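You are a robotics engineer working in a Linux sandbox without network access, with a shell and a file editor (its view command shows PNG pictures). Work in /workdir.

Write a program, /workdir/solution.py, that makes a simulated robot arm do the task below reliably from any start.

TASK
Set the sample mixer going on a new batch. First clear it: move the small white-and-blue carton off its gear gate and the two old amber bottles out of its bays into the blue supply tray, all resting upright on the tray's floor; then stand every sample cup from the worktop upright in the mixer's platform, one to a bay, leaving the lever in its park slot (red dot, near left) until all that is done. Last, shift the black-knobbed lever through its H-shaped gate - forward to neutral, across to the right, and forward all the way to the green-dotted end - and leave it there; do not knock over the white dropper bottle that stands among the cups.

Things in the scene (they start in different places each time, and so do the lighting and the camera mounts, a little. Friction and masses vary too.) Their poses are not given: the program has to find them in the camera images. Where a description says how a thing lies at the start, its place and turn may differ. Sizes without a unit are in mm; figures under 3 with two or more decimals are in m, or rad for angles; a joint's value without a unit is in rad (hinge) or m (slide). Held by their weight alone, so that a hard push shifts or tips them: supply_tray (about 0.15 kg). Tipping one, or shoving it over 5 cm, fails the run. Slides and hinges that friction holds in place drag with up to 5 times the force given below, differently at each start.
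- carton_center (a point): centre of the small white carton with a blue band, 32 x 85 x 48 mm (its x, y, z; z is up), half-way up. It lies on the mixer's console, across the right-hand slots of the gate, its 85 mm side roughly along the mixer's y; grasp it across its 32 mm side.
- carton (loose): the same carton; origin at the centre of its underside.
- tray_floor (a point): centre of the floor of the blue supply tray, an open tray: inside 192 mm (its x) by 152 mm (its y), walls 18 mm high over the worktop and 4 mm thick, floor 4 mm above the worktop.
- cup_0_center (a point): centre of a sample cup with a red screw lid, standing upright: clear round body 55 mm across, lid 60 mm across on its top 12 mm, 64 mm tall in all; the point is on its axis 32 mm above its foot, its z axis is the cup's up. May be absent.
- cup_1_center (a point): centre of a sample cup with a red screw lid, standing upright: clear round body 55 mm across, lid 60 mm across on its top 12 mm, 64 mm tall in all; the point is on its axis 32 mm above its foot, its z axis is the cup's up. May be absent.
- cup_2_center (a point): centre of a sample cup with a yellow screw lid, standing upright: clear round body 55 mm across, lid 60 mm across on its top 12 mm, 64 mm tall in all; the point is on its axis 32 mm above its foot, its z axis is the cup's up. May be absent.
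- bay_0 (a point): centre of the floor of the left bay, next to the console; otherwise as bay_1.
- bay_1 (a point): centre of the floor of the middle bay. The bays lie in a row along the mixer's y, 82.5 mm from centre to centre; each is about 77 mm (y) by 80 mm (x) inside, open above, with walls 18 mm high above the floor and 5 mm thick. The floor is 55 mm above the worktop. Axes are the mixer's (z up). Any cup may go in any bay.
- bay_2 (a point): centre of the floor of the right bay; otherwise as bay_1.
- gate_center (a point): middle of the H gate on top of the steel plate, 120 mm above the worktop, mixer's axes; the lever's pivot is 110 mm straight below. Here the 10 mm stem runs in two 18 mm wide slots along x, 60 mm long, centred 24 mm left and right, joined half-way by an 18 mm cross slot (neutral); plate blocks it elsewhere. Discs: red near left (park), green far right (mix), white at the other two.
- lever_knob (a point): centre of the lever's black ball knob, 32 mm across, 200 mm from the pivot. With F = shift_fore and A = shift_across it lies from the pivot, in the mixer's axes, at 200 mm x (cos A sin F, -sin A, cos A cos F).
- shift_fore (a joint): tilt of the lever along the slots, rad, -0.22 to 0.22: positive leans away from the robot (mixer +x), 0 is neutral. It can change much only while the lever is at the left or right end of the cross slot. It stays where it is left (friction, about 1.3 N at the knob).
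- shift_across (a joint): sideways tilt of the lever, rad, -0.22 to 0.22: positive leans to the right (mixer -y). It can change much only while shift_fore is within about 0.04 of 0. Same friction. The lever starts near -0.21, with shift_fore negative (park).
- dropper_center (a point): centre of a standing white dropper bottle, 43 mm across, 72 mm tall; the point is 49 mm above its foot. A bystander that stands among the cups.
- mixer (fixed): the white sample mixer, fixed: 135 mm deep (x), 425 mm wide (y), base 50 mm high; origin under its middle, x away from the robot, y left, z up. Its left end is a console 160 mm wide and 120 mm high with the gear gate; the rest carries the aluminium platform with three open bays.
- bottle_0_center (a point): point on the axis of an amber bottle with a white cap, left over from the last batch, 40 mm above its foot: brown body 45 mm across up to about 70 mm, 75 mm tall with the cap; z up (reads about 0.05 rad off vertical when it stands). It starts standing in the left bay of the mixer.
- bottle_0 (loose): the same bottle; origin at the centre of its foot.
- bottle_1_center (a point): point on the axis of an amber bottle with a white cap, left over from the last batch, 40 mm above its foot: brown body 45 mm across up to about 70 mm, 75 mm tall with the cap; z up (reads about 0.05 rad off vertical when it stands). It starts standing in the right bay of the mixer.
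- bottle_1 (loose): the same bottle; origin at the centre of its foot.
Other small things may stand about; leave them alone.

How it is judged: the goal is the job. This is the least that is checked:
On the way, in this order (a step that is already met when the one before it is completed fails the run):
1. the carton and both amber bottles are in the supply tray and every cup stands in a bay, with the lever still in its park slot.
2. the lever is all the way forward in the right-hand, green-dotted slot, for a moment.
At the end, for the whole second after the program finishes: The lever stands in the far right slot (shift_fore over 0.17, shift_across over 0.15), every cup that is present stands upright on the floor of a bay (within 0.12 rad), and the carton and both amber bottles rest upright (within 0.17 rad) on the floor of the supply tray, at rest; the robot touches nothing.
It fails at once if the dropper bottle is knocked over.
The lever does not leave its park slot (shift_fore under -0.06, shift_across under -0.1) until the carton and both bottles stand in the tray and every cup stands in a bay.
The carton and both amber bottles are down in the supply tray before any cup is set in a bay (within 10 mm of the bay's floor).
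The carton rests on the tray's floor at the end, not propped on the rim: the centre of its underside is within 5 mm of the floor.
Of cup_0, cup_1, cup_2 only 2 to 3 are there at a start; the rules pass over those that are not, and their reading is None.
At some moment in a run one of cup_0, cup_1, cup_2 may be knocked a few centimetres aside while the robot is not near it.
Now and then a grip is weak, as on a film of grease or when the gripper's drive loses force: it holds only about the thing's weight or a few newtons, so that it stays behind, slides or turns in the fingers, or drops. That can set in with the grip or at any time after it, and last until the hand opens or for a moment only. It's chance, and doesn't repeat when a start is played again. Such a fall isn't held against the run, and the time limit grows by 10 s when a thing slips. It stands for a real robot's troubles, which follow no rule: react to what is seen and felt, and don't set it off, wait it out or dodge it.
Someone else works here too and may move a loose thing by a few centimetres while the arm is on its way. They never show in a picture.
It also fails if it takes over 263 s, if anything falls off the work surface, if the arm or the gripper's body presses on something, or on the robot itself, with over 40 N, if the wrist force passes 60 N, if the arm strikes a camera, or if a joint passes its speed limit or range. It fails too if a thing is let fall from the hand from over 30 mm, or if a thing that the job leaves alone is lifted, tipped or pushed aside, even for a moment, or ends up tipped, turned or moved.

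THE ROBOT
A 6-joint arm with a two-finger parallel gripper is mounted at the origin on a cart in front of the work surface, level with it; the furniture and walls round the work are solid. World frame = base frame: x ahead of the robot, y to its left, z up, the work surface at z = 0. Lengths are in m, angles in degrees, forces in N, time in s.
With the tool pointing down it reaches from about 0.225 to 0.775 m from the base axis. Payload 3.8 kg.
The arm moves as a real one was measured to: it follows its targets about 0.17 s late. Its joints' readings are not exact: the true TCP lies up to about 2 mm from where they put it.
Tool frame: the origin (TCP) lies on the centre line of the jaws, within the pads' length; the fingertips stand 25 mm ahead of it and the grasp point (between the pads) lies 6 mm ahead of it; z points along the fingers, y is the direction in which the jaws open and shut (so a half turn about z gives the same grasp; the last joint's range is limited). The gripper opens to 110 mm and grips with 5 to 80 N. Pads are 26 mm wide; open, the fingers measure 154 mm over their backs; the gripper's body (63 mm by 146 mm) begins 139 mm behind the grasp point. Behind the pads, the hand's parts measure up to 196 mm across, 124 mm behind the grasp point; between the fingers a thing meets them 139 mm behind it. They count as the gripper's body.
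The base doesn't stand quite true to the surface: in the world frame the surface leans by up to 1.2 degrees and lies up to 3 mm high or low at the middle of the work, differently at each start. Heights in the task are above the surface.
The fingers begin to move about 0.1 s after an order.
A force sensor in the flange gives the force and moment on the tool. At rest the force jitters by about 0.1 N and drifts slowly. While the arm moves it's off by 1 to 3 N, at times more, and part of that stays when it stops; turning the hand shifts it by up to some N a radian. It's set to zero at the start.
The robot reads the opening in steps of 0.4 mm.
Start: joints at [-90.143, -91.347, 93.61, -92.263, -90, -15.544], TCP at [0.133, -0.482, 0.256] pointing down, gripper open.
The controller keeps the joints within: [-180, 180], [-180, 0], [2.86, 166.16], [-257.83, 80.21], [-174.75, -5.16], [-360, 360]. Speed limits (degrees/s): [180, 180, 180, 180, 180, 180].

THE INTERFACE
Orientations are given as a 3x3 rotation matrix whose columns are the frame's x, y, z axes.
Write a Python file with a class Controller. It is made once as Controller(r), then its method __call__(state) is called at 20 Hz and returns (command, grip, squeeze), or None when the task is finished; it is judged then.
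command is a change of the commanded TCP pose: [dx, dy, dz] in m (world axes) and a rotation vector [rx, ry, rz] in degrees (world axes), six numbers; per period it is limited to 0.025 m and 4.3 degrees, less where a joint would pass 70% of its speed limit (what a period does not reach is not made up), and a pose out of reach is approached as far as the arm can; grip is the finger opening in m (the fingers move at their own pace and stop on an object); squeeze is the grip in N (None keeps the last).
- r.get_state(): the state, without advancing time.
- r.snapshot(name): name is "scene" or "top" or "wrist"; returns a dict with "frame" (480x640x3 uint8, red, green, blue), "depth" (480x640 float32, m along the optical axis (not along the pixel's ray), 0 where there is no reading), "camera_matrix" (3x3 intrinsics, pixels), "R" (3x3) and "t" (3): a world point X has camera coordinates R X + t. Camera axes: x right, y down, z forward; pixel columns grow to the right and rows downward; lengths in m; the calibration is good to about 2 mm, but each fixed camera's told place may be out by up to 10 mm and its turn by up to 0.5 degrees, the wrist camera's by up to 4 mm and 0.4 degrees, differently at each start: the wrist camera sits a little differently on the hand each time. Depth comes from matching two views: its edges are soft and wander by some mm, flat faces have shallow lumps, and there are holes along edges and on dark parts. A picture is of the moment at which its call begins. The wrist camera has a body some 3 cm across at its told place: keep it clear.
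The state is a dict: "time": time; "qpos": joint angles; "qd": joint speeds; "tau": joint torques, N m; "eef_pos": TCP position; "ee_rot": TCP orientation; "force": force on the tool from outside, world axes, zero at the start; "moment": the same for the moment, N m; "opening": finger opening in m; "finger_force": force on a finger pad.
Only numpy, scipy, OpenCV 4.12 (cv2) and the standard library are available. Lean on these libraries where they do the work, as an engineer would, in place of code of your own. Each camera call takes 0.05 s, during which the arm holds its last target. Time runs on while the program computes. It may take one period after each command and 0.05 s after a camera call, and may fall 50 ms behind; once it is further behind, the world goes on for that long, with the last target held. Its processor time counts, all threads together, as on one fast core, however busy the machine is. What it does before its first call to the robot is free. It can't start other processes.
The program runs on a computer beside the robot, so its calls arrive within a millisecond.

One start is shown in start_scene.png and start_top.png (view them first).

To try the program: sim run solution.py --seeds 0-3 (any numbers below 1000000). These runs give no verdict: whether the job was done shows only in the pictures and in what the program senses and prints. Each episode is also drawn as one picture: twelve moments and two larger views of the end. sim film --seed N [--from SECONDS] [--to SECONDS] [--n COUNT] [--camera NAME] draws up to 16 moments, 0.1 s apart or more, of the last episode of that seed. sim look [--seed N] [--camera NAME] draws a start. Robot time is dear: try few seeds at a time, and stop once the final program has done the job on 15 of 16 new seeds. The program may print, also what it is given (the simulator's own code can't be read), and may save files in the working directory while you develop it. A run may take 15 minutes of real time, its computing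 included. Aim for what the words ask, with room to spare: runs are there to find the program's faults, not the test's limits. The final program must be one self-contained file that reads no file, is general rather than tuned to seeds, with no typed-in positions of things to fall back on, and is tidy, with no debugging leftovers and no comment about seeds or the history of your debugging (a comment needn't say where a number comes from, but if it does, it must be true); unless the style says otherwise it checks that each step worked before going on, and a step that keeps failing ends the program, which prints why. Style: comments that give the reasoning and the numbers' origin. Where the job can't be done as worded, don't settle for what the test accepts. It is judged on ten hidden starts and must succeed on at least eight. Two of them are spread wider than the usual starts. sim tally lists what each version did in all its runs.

```bash
cd /workdir; ls -la; sim --help; nproc; python3 -V
```

View /workdir/start_scene.png

View /workdir/start_top.png

```text
total 888
drwxr-xr-x  3 agent agent   4096 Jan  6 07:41 .
drwxr-xr-x 23 root  root    4096 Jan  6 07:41 ..
drwxr-xr-x  2 agent agent   4096 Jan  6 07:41 pics
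-rw-r--r--  1 agent agent 460386 Jan  1  1970 start_scene.png
-rw-r--r--  1 agent agent 431053 Jan  1  1970 start_top.png
usage: sim [-h] {run,look,film,tally} ...

positional arguments:
  {run,look,film,tally}

options:
  -h, --help            show this help message and exit
4
Python 3.13.15
```

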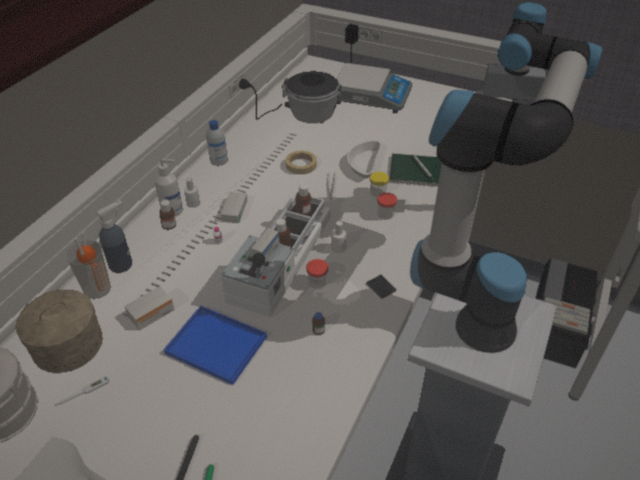

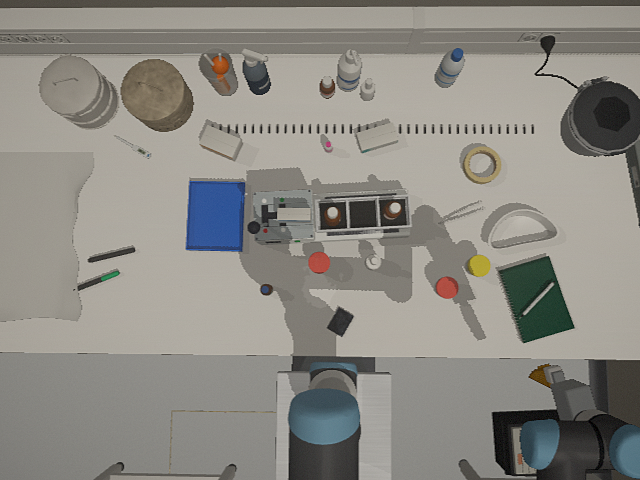

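```bash
cd /workdir; for c in run look film tally; do sim $c --help; done; ls pics; python3 -c "import cv2,scipy,numpy;print(cv2.__version__,scipy.__version__,numpy.__version__)"; python3 -c "import matplotlib"
```

```text
usage: sim run [-h] [--seeds SEEDS] [--film] program

positional arguments:
  program

options:
  -h, --help     show this help message and exit
  --seeds SEEDS
  --film
usage: sim look [-h] [--seed SEED] [--camera CAMERA]

options:
  -h, --help       show this help message and exit
  --seed SEED
  --camera CAMERA
usage: sim film [-h] [--seed SEED] [--from START] [--to STOP] [--n N]
                [--camera CAMERA]

options:
  -h, --help       show this help message and exit
  --seed SEED
  --from START
  --to STOP
  --n N
  --camera CAMERA
usage: sim tally [-h] [program]

positional arguments:
  program

options:
  -h, --help  show this help message and exit
4.12.0 1.16.1 2.3.5
Traceback (most recent call last):
  File "<string>", line 1, in <module>
    import matplotlib
ModuleNotFoundError: No module named 'matplotlib'
```

```bash
cd /workdir; for s in 0 1 2 3 4 5 6 7; do sim look --seed $s --camera top; done; sim look --seed 0 --camera wrist; ls pics
```

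```text
picture: /workdir/pics/look_1.png
picture: /workdir/pics/look_2.png
picture: /workdir/pics/look_3.png
picture: /workdir/pics/look_4.png
picture: /workdir/pics/look_5.png
picture: /workdir/pics/look_6.png
picture: /workdir/pics/look_7.png
picture: /workdir/pics/look_8.png
picture: /workdir/pics/look_9.png
look_1.png
look_2.png
look_3.png
look_4.png
look_5.png
look_6.png
look_7.png
look_8.png
look_9.png
```

```bash
cd /workdir; python3 -c "
import cv2,numpy as np
im=[cv2.imread(f'pics/look_{i}.png') for i in range(1,10)]
print([i.shape for i in im])
cv2.imwrite('m.png',np.vstack([np.hstack(im[i:i+3]) for i in (0,3,6)]))"
```

View /workdir/m.png

```text
[(480, 640, 3), (480, 640, 3), (480, 640, 3), (480, 640, 3), (480, 640, 3), (480, 640, 3), (480, 640, 3), (480, 640, 3), (480, 640, 3)]
```

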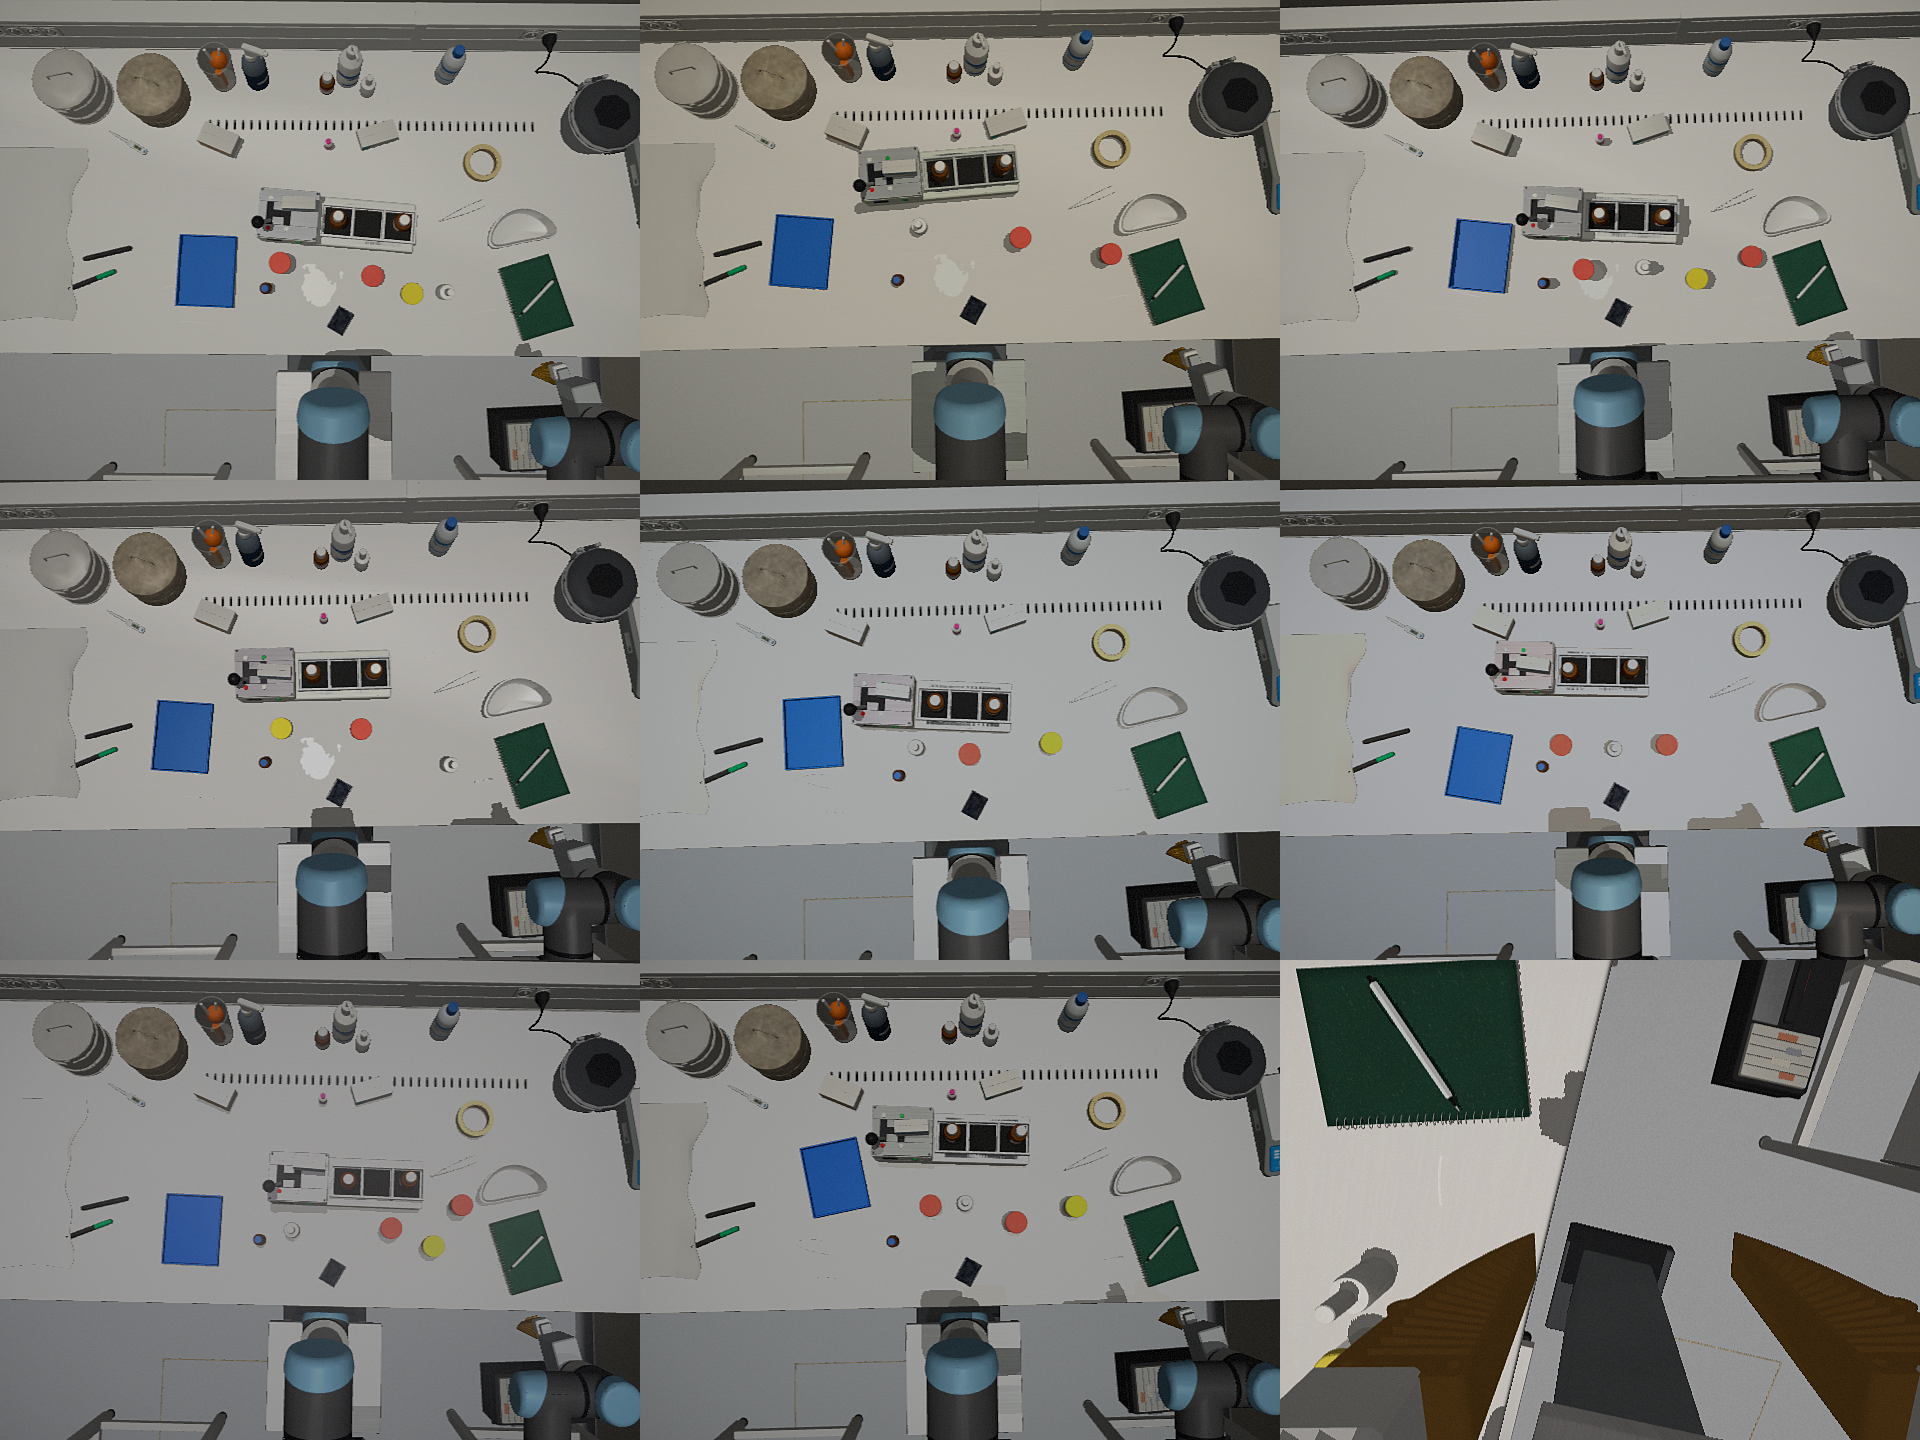

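```bash
cd /workdir; mkdir -p data; cat > probe0.py <<'E'
import numpy as np, pickle, time
class Controller:
    def __init__(s,r): s.r=r
    def __call__(s,st):
        d={n:s.r.snapshot(n) for n in("top","scene","wrist")}
        d['st']=st
        pickle.dump(d,open(f'/workdir/data/p0_{time.time():.3f}.pkl','wb'))
        np.set_printoptions(precision=4,suppress=True)
        print(st)
        for n in("top","scene","wrist"):
            c=d[n];print(n,c['camera_matrix'],c['R'],-c['R'].T@c['t'])
        c=d['wrist'];R=st['ee_rot'];print('cam in tool',R.T@(-c['R'].T@c['t']-st['eef_pos']),R.T@c['R'].T)
        return None
E
sim run probe0.py --seeds 0; ls data
```

```text
seed 0: ran (1.45 s)
  peaks (forces smoothed over 0.04 s; joint_speed as a share of its limit): {'wrist_N': 0.02, 'joint_speed': 0.0}
  printed:
    {'time': 0.0, 'qpos': array([-90.1446, -91.3471,  93.6119, -92.2629, -90.0002, -15.5476]), 'qd': array([ 0.0668, -0.0339, -0.0839, -0.0411, -0.0708, -0.0004]), 'tau': array([ -0.1495, -22.9675, -24.5964,  -2.8603,  -0.0023,   0.008 ]), 'eef_pos': array([ 0.1328, -0.482 ,  0.2561]), 'ee_rot': array([[-0.2656,  0.9641, -0.    ],
           [ 0.9641,  0.2656,  0.    ],
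           [ 0.    ,  0.    , -1.    ]]), 'force': array([0., 0., 0.]), 'moment': array([-0.    , -0.0004,  0.0003]), 'finger_force': 0.0, 'opening': 0.110476}
    top [[511.1877   0.     321.8607]
     [  0.     511.1877 239.5646]
     [  0.       0.       1.    ]] [[-0.0002 -1.     -0.0097]
     [-0.9959  0.0011 -0.0909]
     [ 0.0909  0.0096 -0.9958]] [0.3906 0.0215 1.4518]
    scene [[611.7782   0.     311.9132]
     [  0.     611.7782 241.0467]
     [  0.       0.       1.    ]] [[-0.9034 -0.4282 -0.022 ]
     [-0.279   0.6261 -0.7281]
     [ 0.3255 -0.6516 -0.6851]] [-0.0465  1.0362  1.2186]
    wrist [[417.3934   0.     322.4995]
     [  0.     417.3934 244.7339]
     [  0.       0.       1.    ]] [[-0.9638 -0.2667  0.    ]
     [-0.2583  0.9336  0.2484]
     [-0.0662  0.2394 -0.9687]] [ 0.1707 -0.5576  0.4526]
    cam in tool [-0.0829  0.0165 -0.1965] [[-0.0011  0.9687  0.2484]
     [-1.     -0.0011 -0.0003]
     [-0.     -0.2484  0.9687]]
1 run
p0_1799221531.961.pkl
```

```bash
cd /workdir; cat > util.py <<'E'
import numpy as np, cv2, pickle, glob
np.set_printoptions(precision=4,suppress=True,linewidth=150)
def cloud(c):
    K=c['camera_matrix'];d=c['depth'];v,u=np.mgrid[:480,:640]
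    P=np.stack([(u-K[0,2])/K[0,0]*d,(v-K[1,2])/K[1,1]*d,d],-1)
    W=(P-c['t'])@c['R']; W[d<=0]=np.nan
    return W
def hmap(c,lo=-.01,hi=.22):
    z=cloud(c)[...,2]
    im=cv2.applyColorMap(np.nan_to_num(np.clip((z-lo)/(hi-lo),0,1)*255).astype(np.uint8),cv2.COLORMAP_TURBO);im[np.isnan(z)]=0
    return im
def bgr(c): return np.ascontiguousarray(c['frame'][...,::-1])
E
python3 -c "
from util import *
d=pickle.load(open(glob.glob('data/p0*')[0],'rb'))
c=d['top'];f=lambda a:cv2.resize(a[140:340,160:480],None,fx=3,fy=3,interpolation=cv2.INTER_NEAREST)
a=np.hstack([f(bgr(c)),f(hmap(c))]);b=np.hstack([bgr(d['wrist']),hmap(d['wrist'],-.01,.4),hmap(d['scene'])])
cv2.imwrite('m.png',np.vstack([a,b]))"
```

View /workdir/m.png

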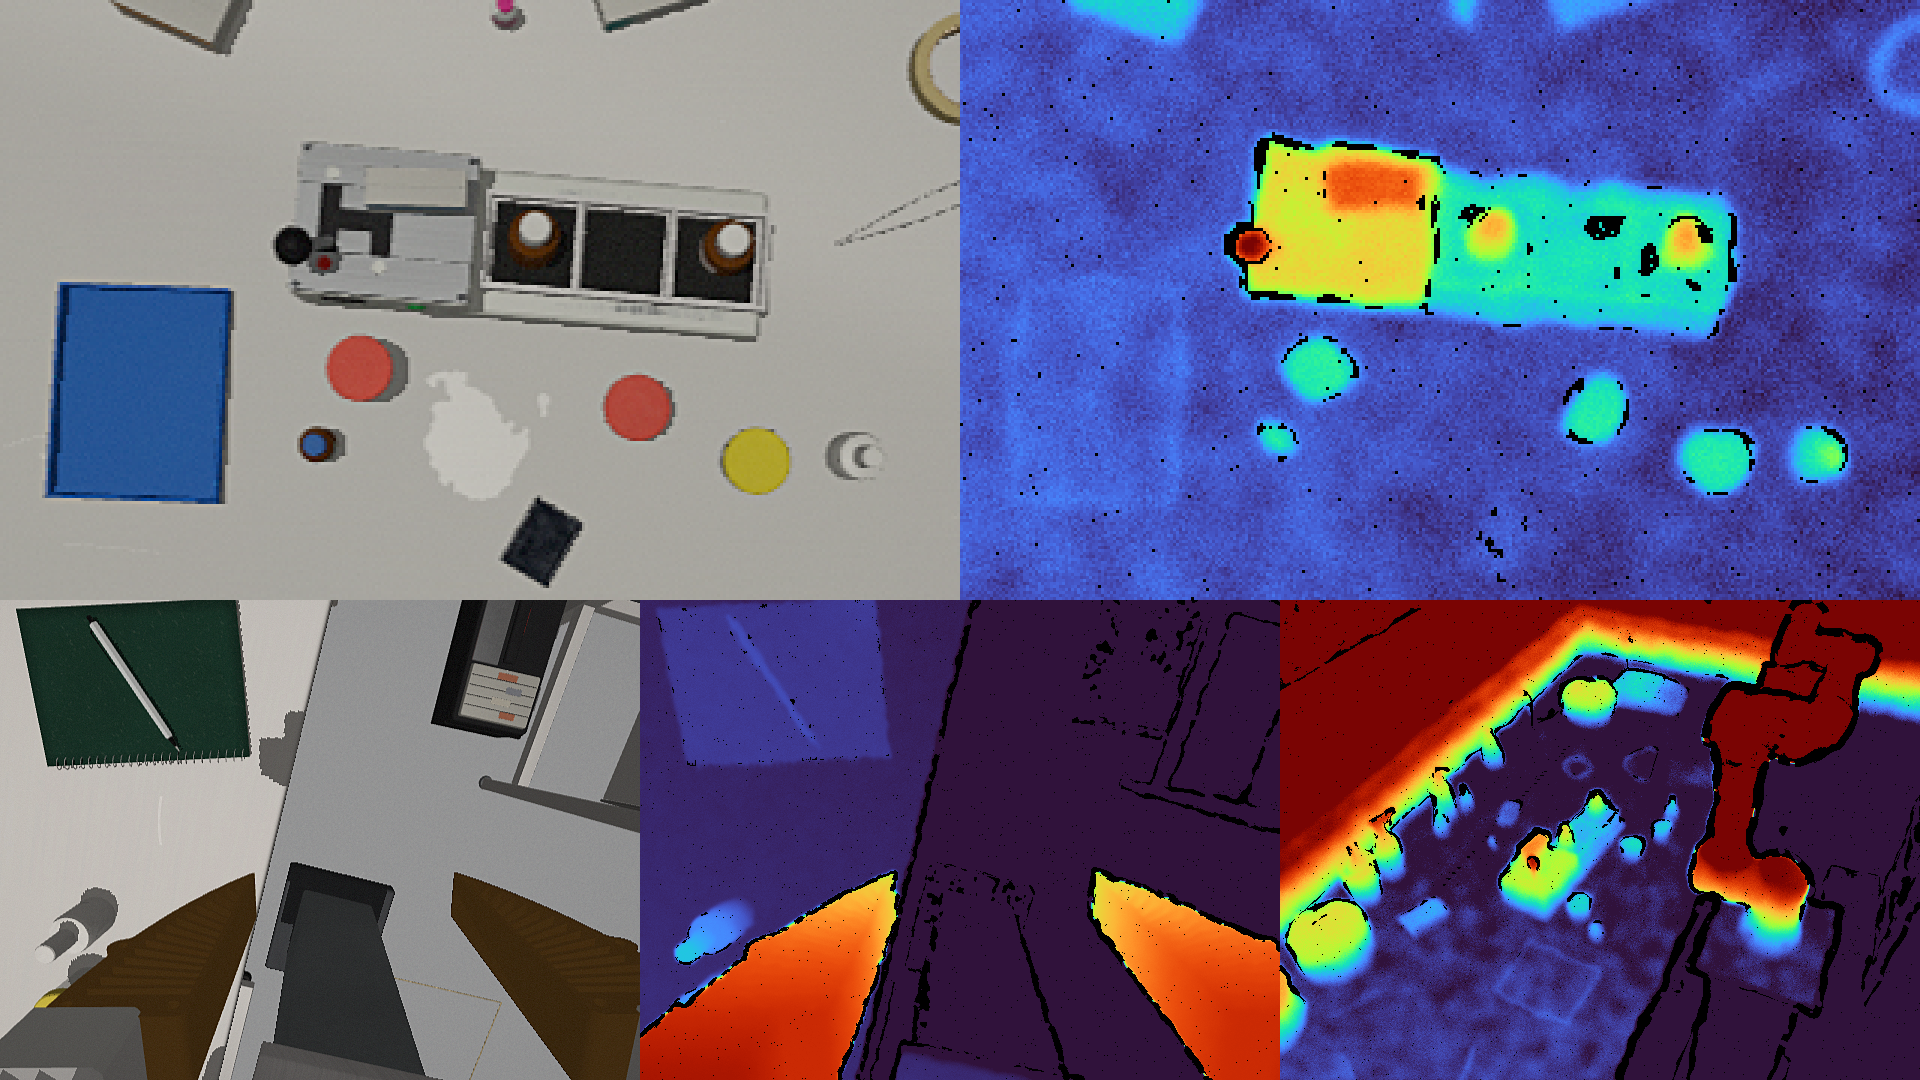

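```bash
cd /workdir; cat > probe1.py <<'E'
import numpy as np, pickle, time, cv2
from scipy.spatial.transform import Rotation as Ro
def cloud(c):
    K=c['camera_matrix'];d=c['depth'];v,u=np.mgrid[:480,:640]
    P=np.stack([(u-K[0,2])/K[0,0]*d,(v-K[1,2])/K[1,1]*d,d],-1)
    W=(P-c['t'])@c['R']; W[d<=0]=np.nan
    return W
def down(a):
    a=np.radians(a);return np.array([[np.cos(a),np.sin(a),0],[np.sin(a),-np.cos(a),0],[0,0,-1]])
class Controller:
    def __init__(s,r): s.r=r;s.g=s.run();s.grip=.11;s.log=[]
    def __call__(s,st):
        s.st=st;s.log.append(st)
        c=next(s.g,None)
        return None if c is None else (c,s.grip,20)
    def move(s,p,R):
        d=np.array(p)-s.p;w=Ro.from_matrix(R@s.R.T).as_rotvec(degrees=True)
        n=int(20*max(np.linalg.norm(d)/.2,np.linalg.norm(w)/45,.5))
        u=np.linspace(0,1,n+1);u=np.diff(u*u*(3-2*u))
        for k in u: yield np.r_[d*k,w*k]
        s.p=np.array(p);s.R=R
        e=[]
        for i in range(12):
            e.append(round(1e3*np.linalg.norm(s.st['eef_pos']-s.p),2));yield np.zeros(6)
        print(e,s.st['qpos'].round(),s.st['force'].round(1))
    def run(s):
        s.p=s.st['eef_pos'];s.R=s.st['ee_rot']
        d={n:s.r.snapshot(n) for n in("top","scene")}
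        W=cloud(d['top']);m=(W[...,2]>.19)&(W[...,0]>.4)&(W[...,0]<.72)&(abs(W[...,1])<.4)
        k=np.median(W[m],0);print(k)
        d['w']=[]
        for (dx,dy,z,a,g) in [(-.1,-.35,.3,180,.11),(-.02,-.2,.27,180,.11),(-.02,-.07,.27,180,.11),(.04,-.2,.27,270,.11),(.04,-.07,.27,270,.11),(-.05,.15,.27,270,.06),(-.05,.15,.27,270,.0)]:
            s.grip=g
            yield from s.move([k[0]+dx,k[1]+dy,z],down(a))
            c=s.r.snapshot('wrist');c['st']=s.st;d['w'].append(c)
        d['log']=s.log
        pickle.dump(d,open(f'/workdir/data/p1_{time.time():.3f}.pkl','wb'))
E
sim run probe1.py --seeds 0-1; python3 -c "
from util import *
d=pickle.load(open(sorted(glob.glob('data/p1*'))[0],'rb'))
w=d['w']
cv2.imwrite('m.png',np.vstack([np.hstack([bgr(c) for c in w[:3]]),np.hstack([hmap(c) for c in w[:3]]),np.hstack([bgr(c) for c in w[4:]])]))"
```

View /workdir/m.png

```text
seed 0: ran (13.95 s)
  peaks (forces smoothed over 0.04 s; joint_speed as a share of its limit): {'wrist_N': 1.63, 'joint_speed': 0.43}
  printed:
    [0.548377   0.19295204 0.2114249 ]
    [np.float64(8.57), np.float64(5.22), np.float64(3.06), np.float64(1.73), np.float64(0.98), np.float64(0.53), np.float64(0.28), np.float64(0.17), np.float64(0.12), np.float64(0.07), np.float64(0.05), np.float64(0.04)] [-36. -95.  90. -86. -90. -36.] [-7.2 -3.7 -0.4]
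    [np.float64(19.42), np.float64(12.03), np.float64(7.05), np.float64(4.02), np.float64(2.22), np.float64(1.24), np.float64(0.68), np.float64(0.39), np.float64(0.2), np.float64(0.12), np.float64(0.08), np.float64(0.04)] [-15. -87.  88. -90. -90. -15.] [-7.2 -3.3 -0.4]
    [np.float64(22.68), np.float64(14.12), np.float64(8.25), np.float64(4.66), np.float64(2.59), np.float64(1.44), np.float64(0.79), np.float64(0.42), np.float64(0.26), np.float64(0.12), np.float64(0.09), np.float64(0.04)] [ -1. -85.  86. -90. -90.  -1.] [-7.2 -3.8 -0.4]
    [np.float64(3.5), np.float64(2.07), np.float64(1.21), np.float64(0.69), np.float64(0.38), np.float64(0.18), np.float64(0.1), np.float64(0.05), np.float64(0.02), np.float64(0.03), np.float64(0.02), np.float64(0.02)] [ -14.  -79.   78.  -89.  -90. -104.] [ -4.3 -12.    0.3]
    [np.float64(22.63), np.float64(14.05), np.float64(8.21), np.float64(4.59), np.float64(2.56), np.float64(1.42), np.float64(0.76), np.float64(0.42), np.float64(0.25), np.float64(0.14), np.float64(0.09), np.float64(0.05)] [ -1. -77.  76. -89. -90. -91.] [ -4.2 -12.7  -0.1]
    [np.float64(15.52), np.float64(9.51), np.float64(5.51), np.float64(3.12), np.float64(1.71), np.float64(0.96), np.float64(0.54), np.float64(0.31), np.float64(0.15), np.float64(0.1), np.float64(0.07), np.float64(0.04)] [ 22. -77.  75. -89. -90. -68.] [ -4.8 -12.5  -0.6]
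    [np.float64(0.01), np.float64(0.03), np.float64(0.02), np.float64(0.01), np.float64(0.02), np.float64(0.03), np.float64(0.03), np.float64(0.03), np.float64(0.04), np.float64(0.03), np.float64(0.04), np.float64(0.05)] [ 22. -77.  75. -89. -90. -68.] [ -4.3 -12.6  -0.6]
seed 1: ran (14.45 s)
  peaks (forces smoothed over 0.04 s; joint_speed as a share of its limit): {'wrist_N': 1.64, 'joint_speed': 0.43}
  printed:
    [0.60637795 0.27182849 0.20640063]
    [np.float64(7.06), np.float64(4.34), np.float64(2.53), np.float64(1.42), np.float64(0.81), np.float64(0.44), np.float64(0.25), np.float64(0.14), np.float64(0.07), np.float64(0.06), np.float64(0.03), np.float64(0.02)] [-24. -90.  85. -86. -90. -24.] [1.2 5.7 0.1]
    [np.float64(19.38), np.float64(12.04), np.float64(7.02), np.float64(3.99), np.float64(2.22), np.float64(1.2), np.float64(0.67), np.float64(0.35), np.float64(0.18), np.float64(0.12), np.float64(0.06), np.float64(0.04)] [ -6. -79.  78. -89. -90.  -6.] [1.5 5.1 0.2]
    [np.float64(22.67), np.float64(14.11), np.float64(8.22), np.float64(4.63), np.float64(2.54), np.float64(1.41), np.float64(0.76), np.float64(0.43), np.float64(0.22), np.float64(0.11), np.float64(0.06), np.float64(0.04)] [  7. -74.  72. -88. -90.   7.] [1.1 5.5 0.1]
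    [np.float64(3.5), np.float64(2.15), np.float64(1.21), np.float64(0.68), np.float64(0.39), np.float64(0.21), np.float64(0.13), np.float64(0.06), np.float64(0.06), np.float64(0.03), np.float64(0.03), np.float64(0.03)] [ -6. -70.  67. -87. -90. -96.] [-4.4  8.2  0. ]
    [np.float64(22.62), np.float64(13.99), np.float64(8.1), np.float64(4.54), np.float64(2.52), np.float64(1.34), np.float64(0.72), np.float64(0.4), np.float64(0.22), np.float64(0.13), np.float64(0.07), np.float64(0.02)] [  6. -66.  61. -85. -90. -84.] [-4.5  7.5 -0.1]
    [np.float64(15.41), np.float64(9.42), np.float64(5.43), np.float64(3.03), np.float64(1.67), np.float64(0.9), np.float64(0.44), np.float64(0.25), np.float64(0.16), np.float64(0.07), np.float64(0.05), np.float64(0.05)] [ 26. -63.  56. -83. -90. -64.] [-4.2  7.3 -0.3]
    [np.float64(0.03), np.float64(0.02), np.float64(0.03), np.float64(0.02), np.float64(0.03), np.float64(0.03), np.float64(0.02), np.float64(0.04), np.float64(0.02), np.float64(0.03), np.float64(0.02), np.float64(0.03)] [ 26. -63.  56. -83. -90. -64.] [-3.9  7.2 -0.2]
seed 0 drawn, picture: /workdir/pics/film_3_0.png
seed 1 drawn, picture: /workdir/pics/film_3_1.png
2 run
```

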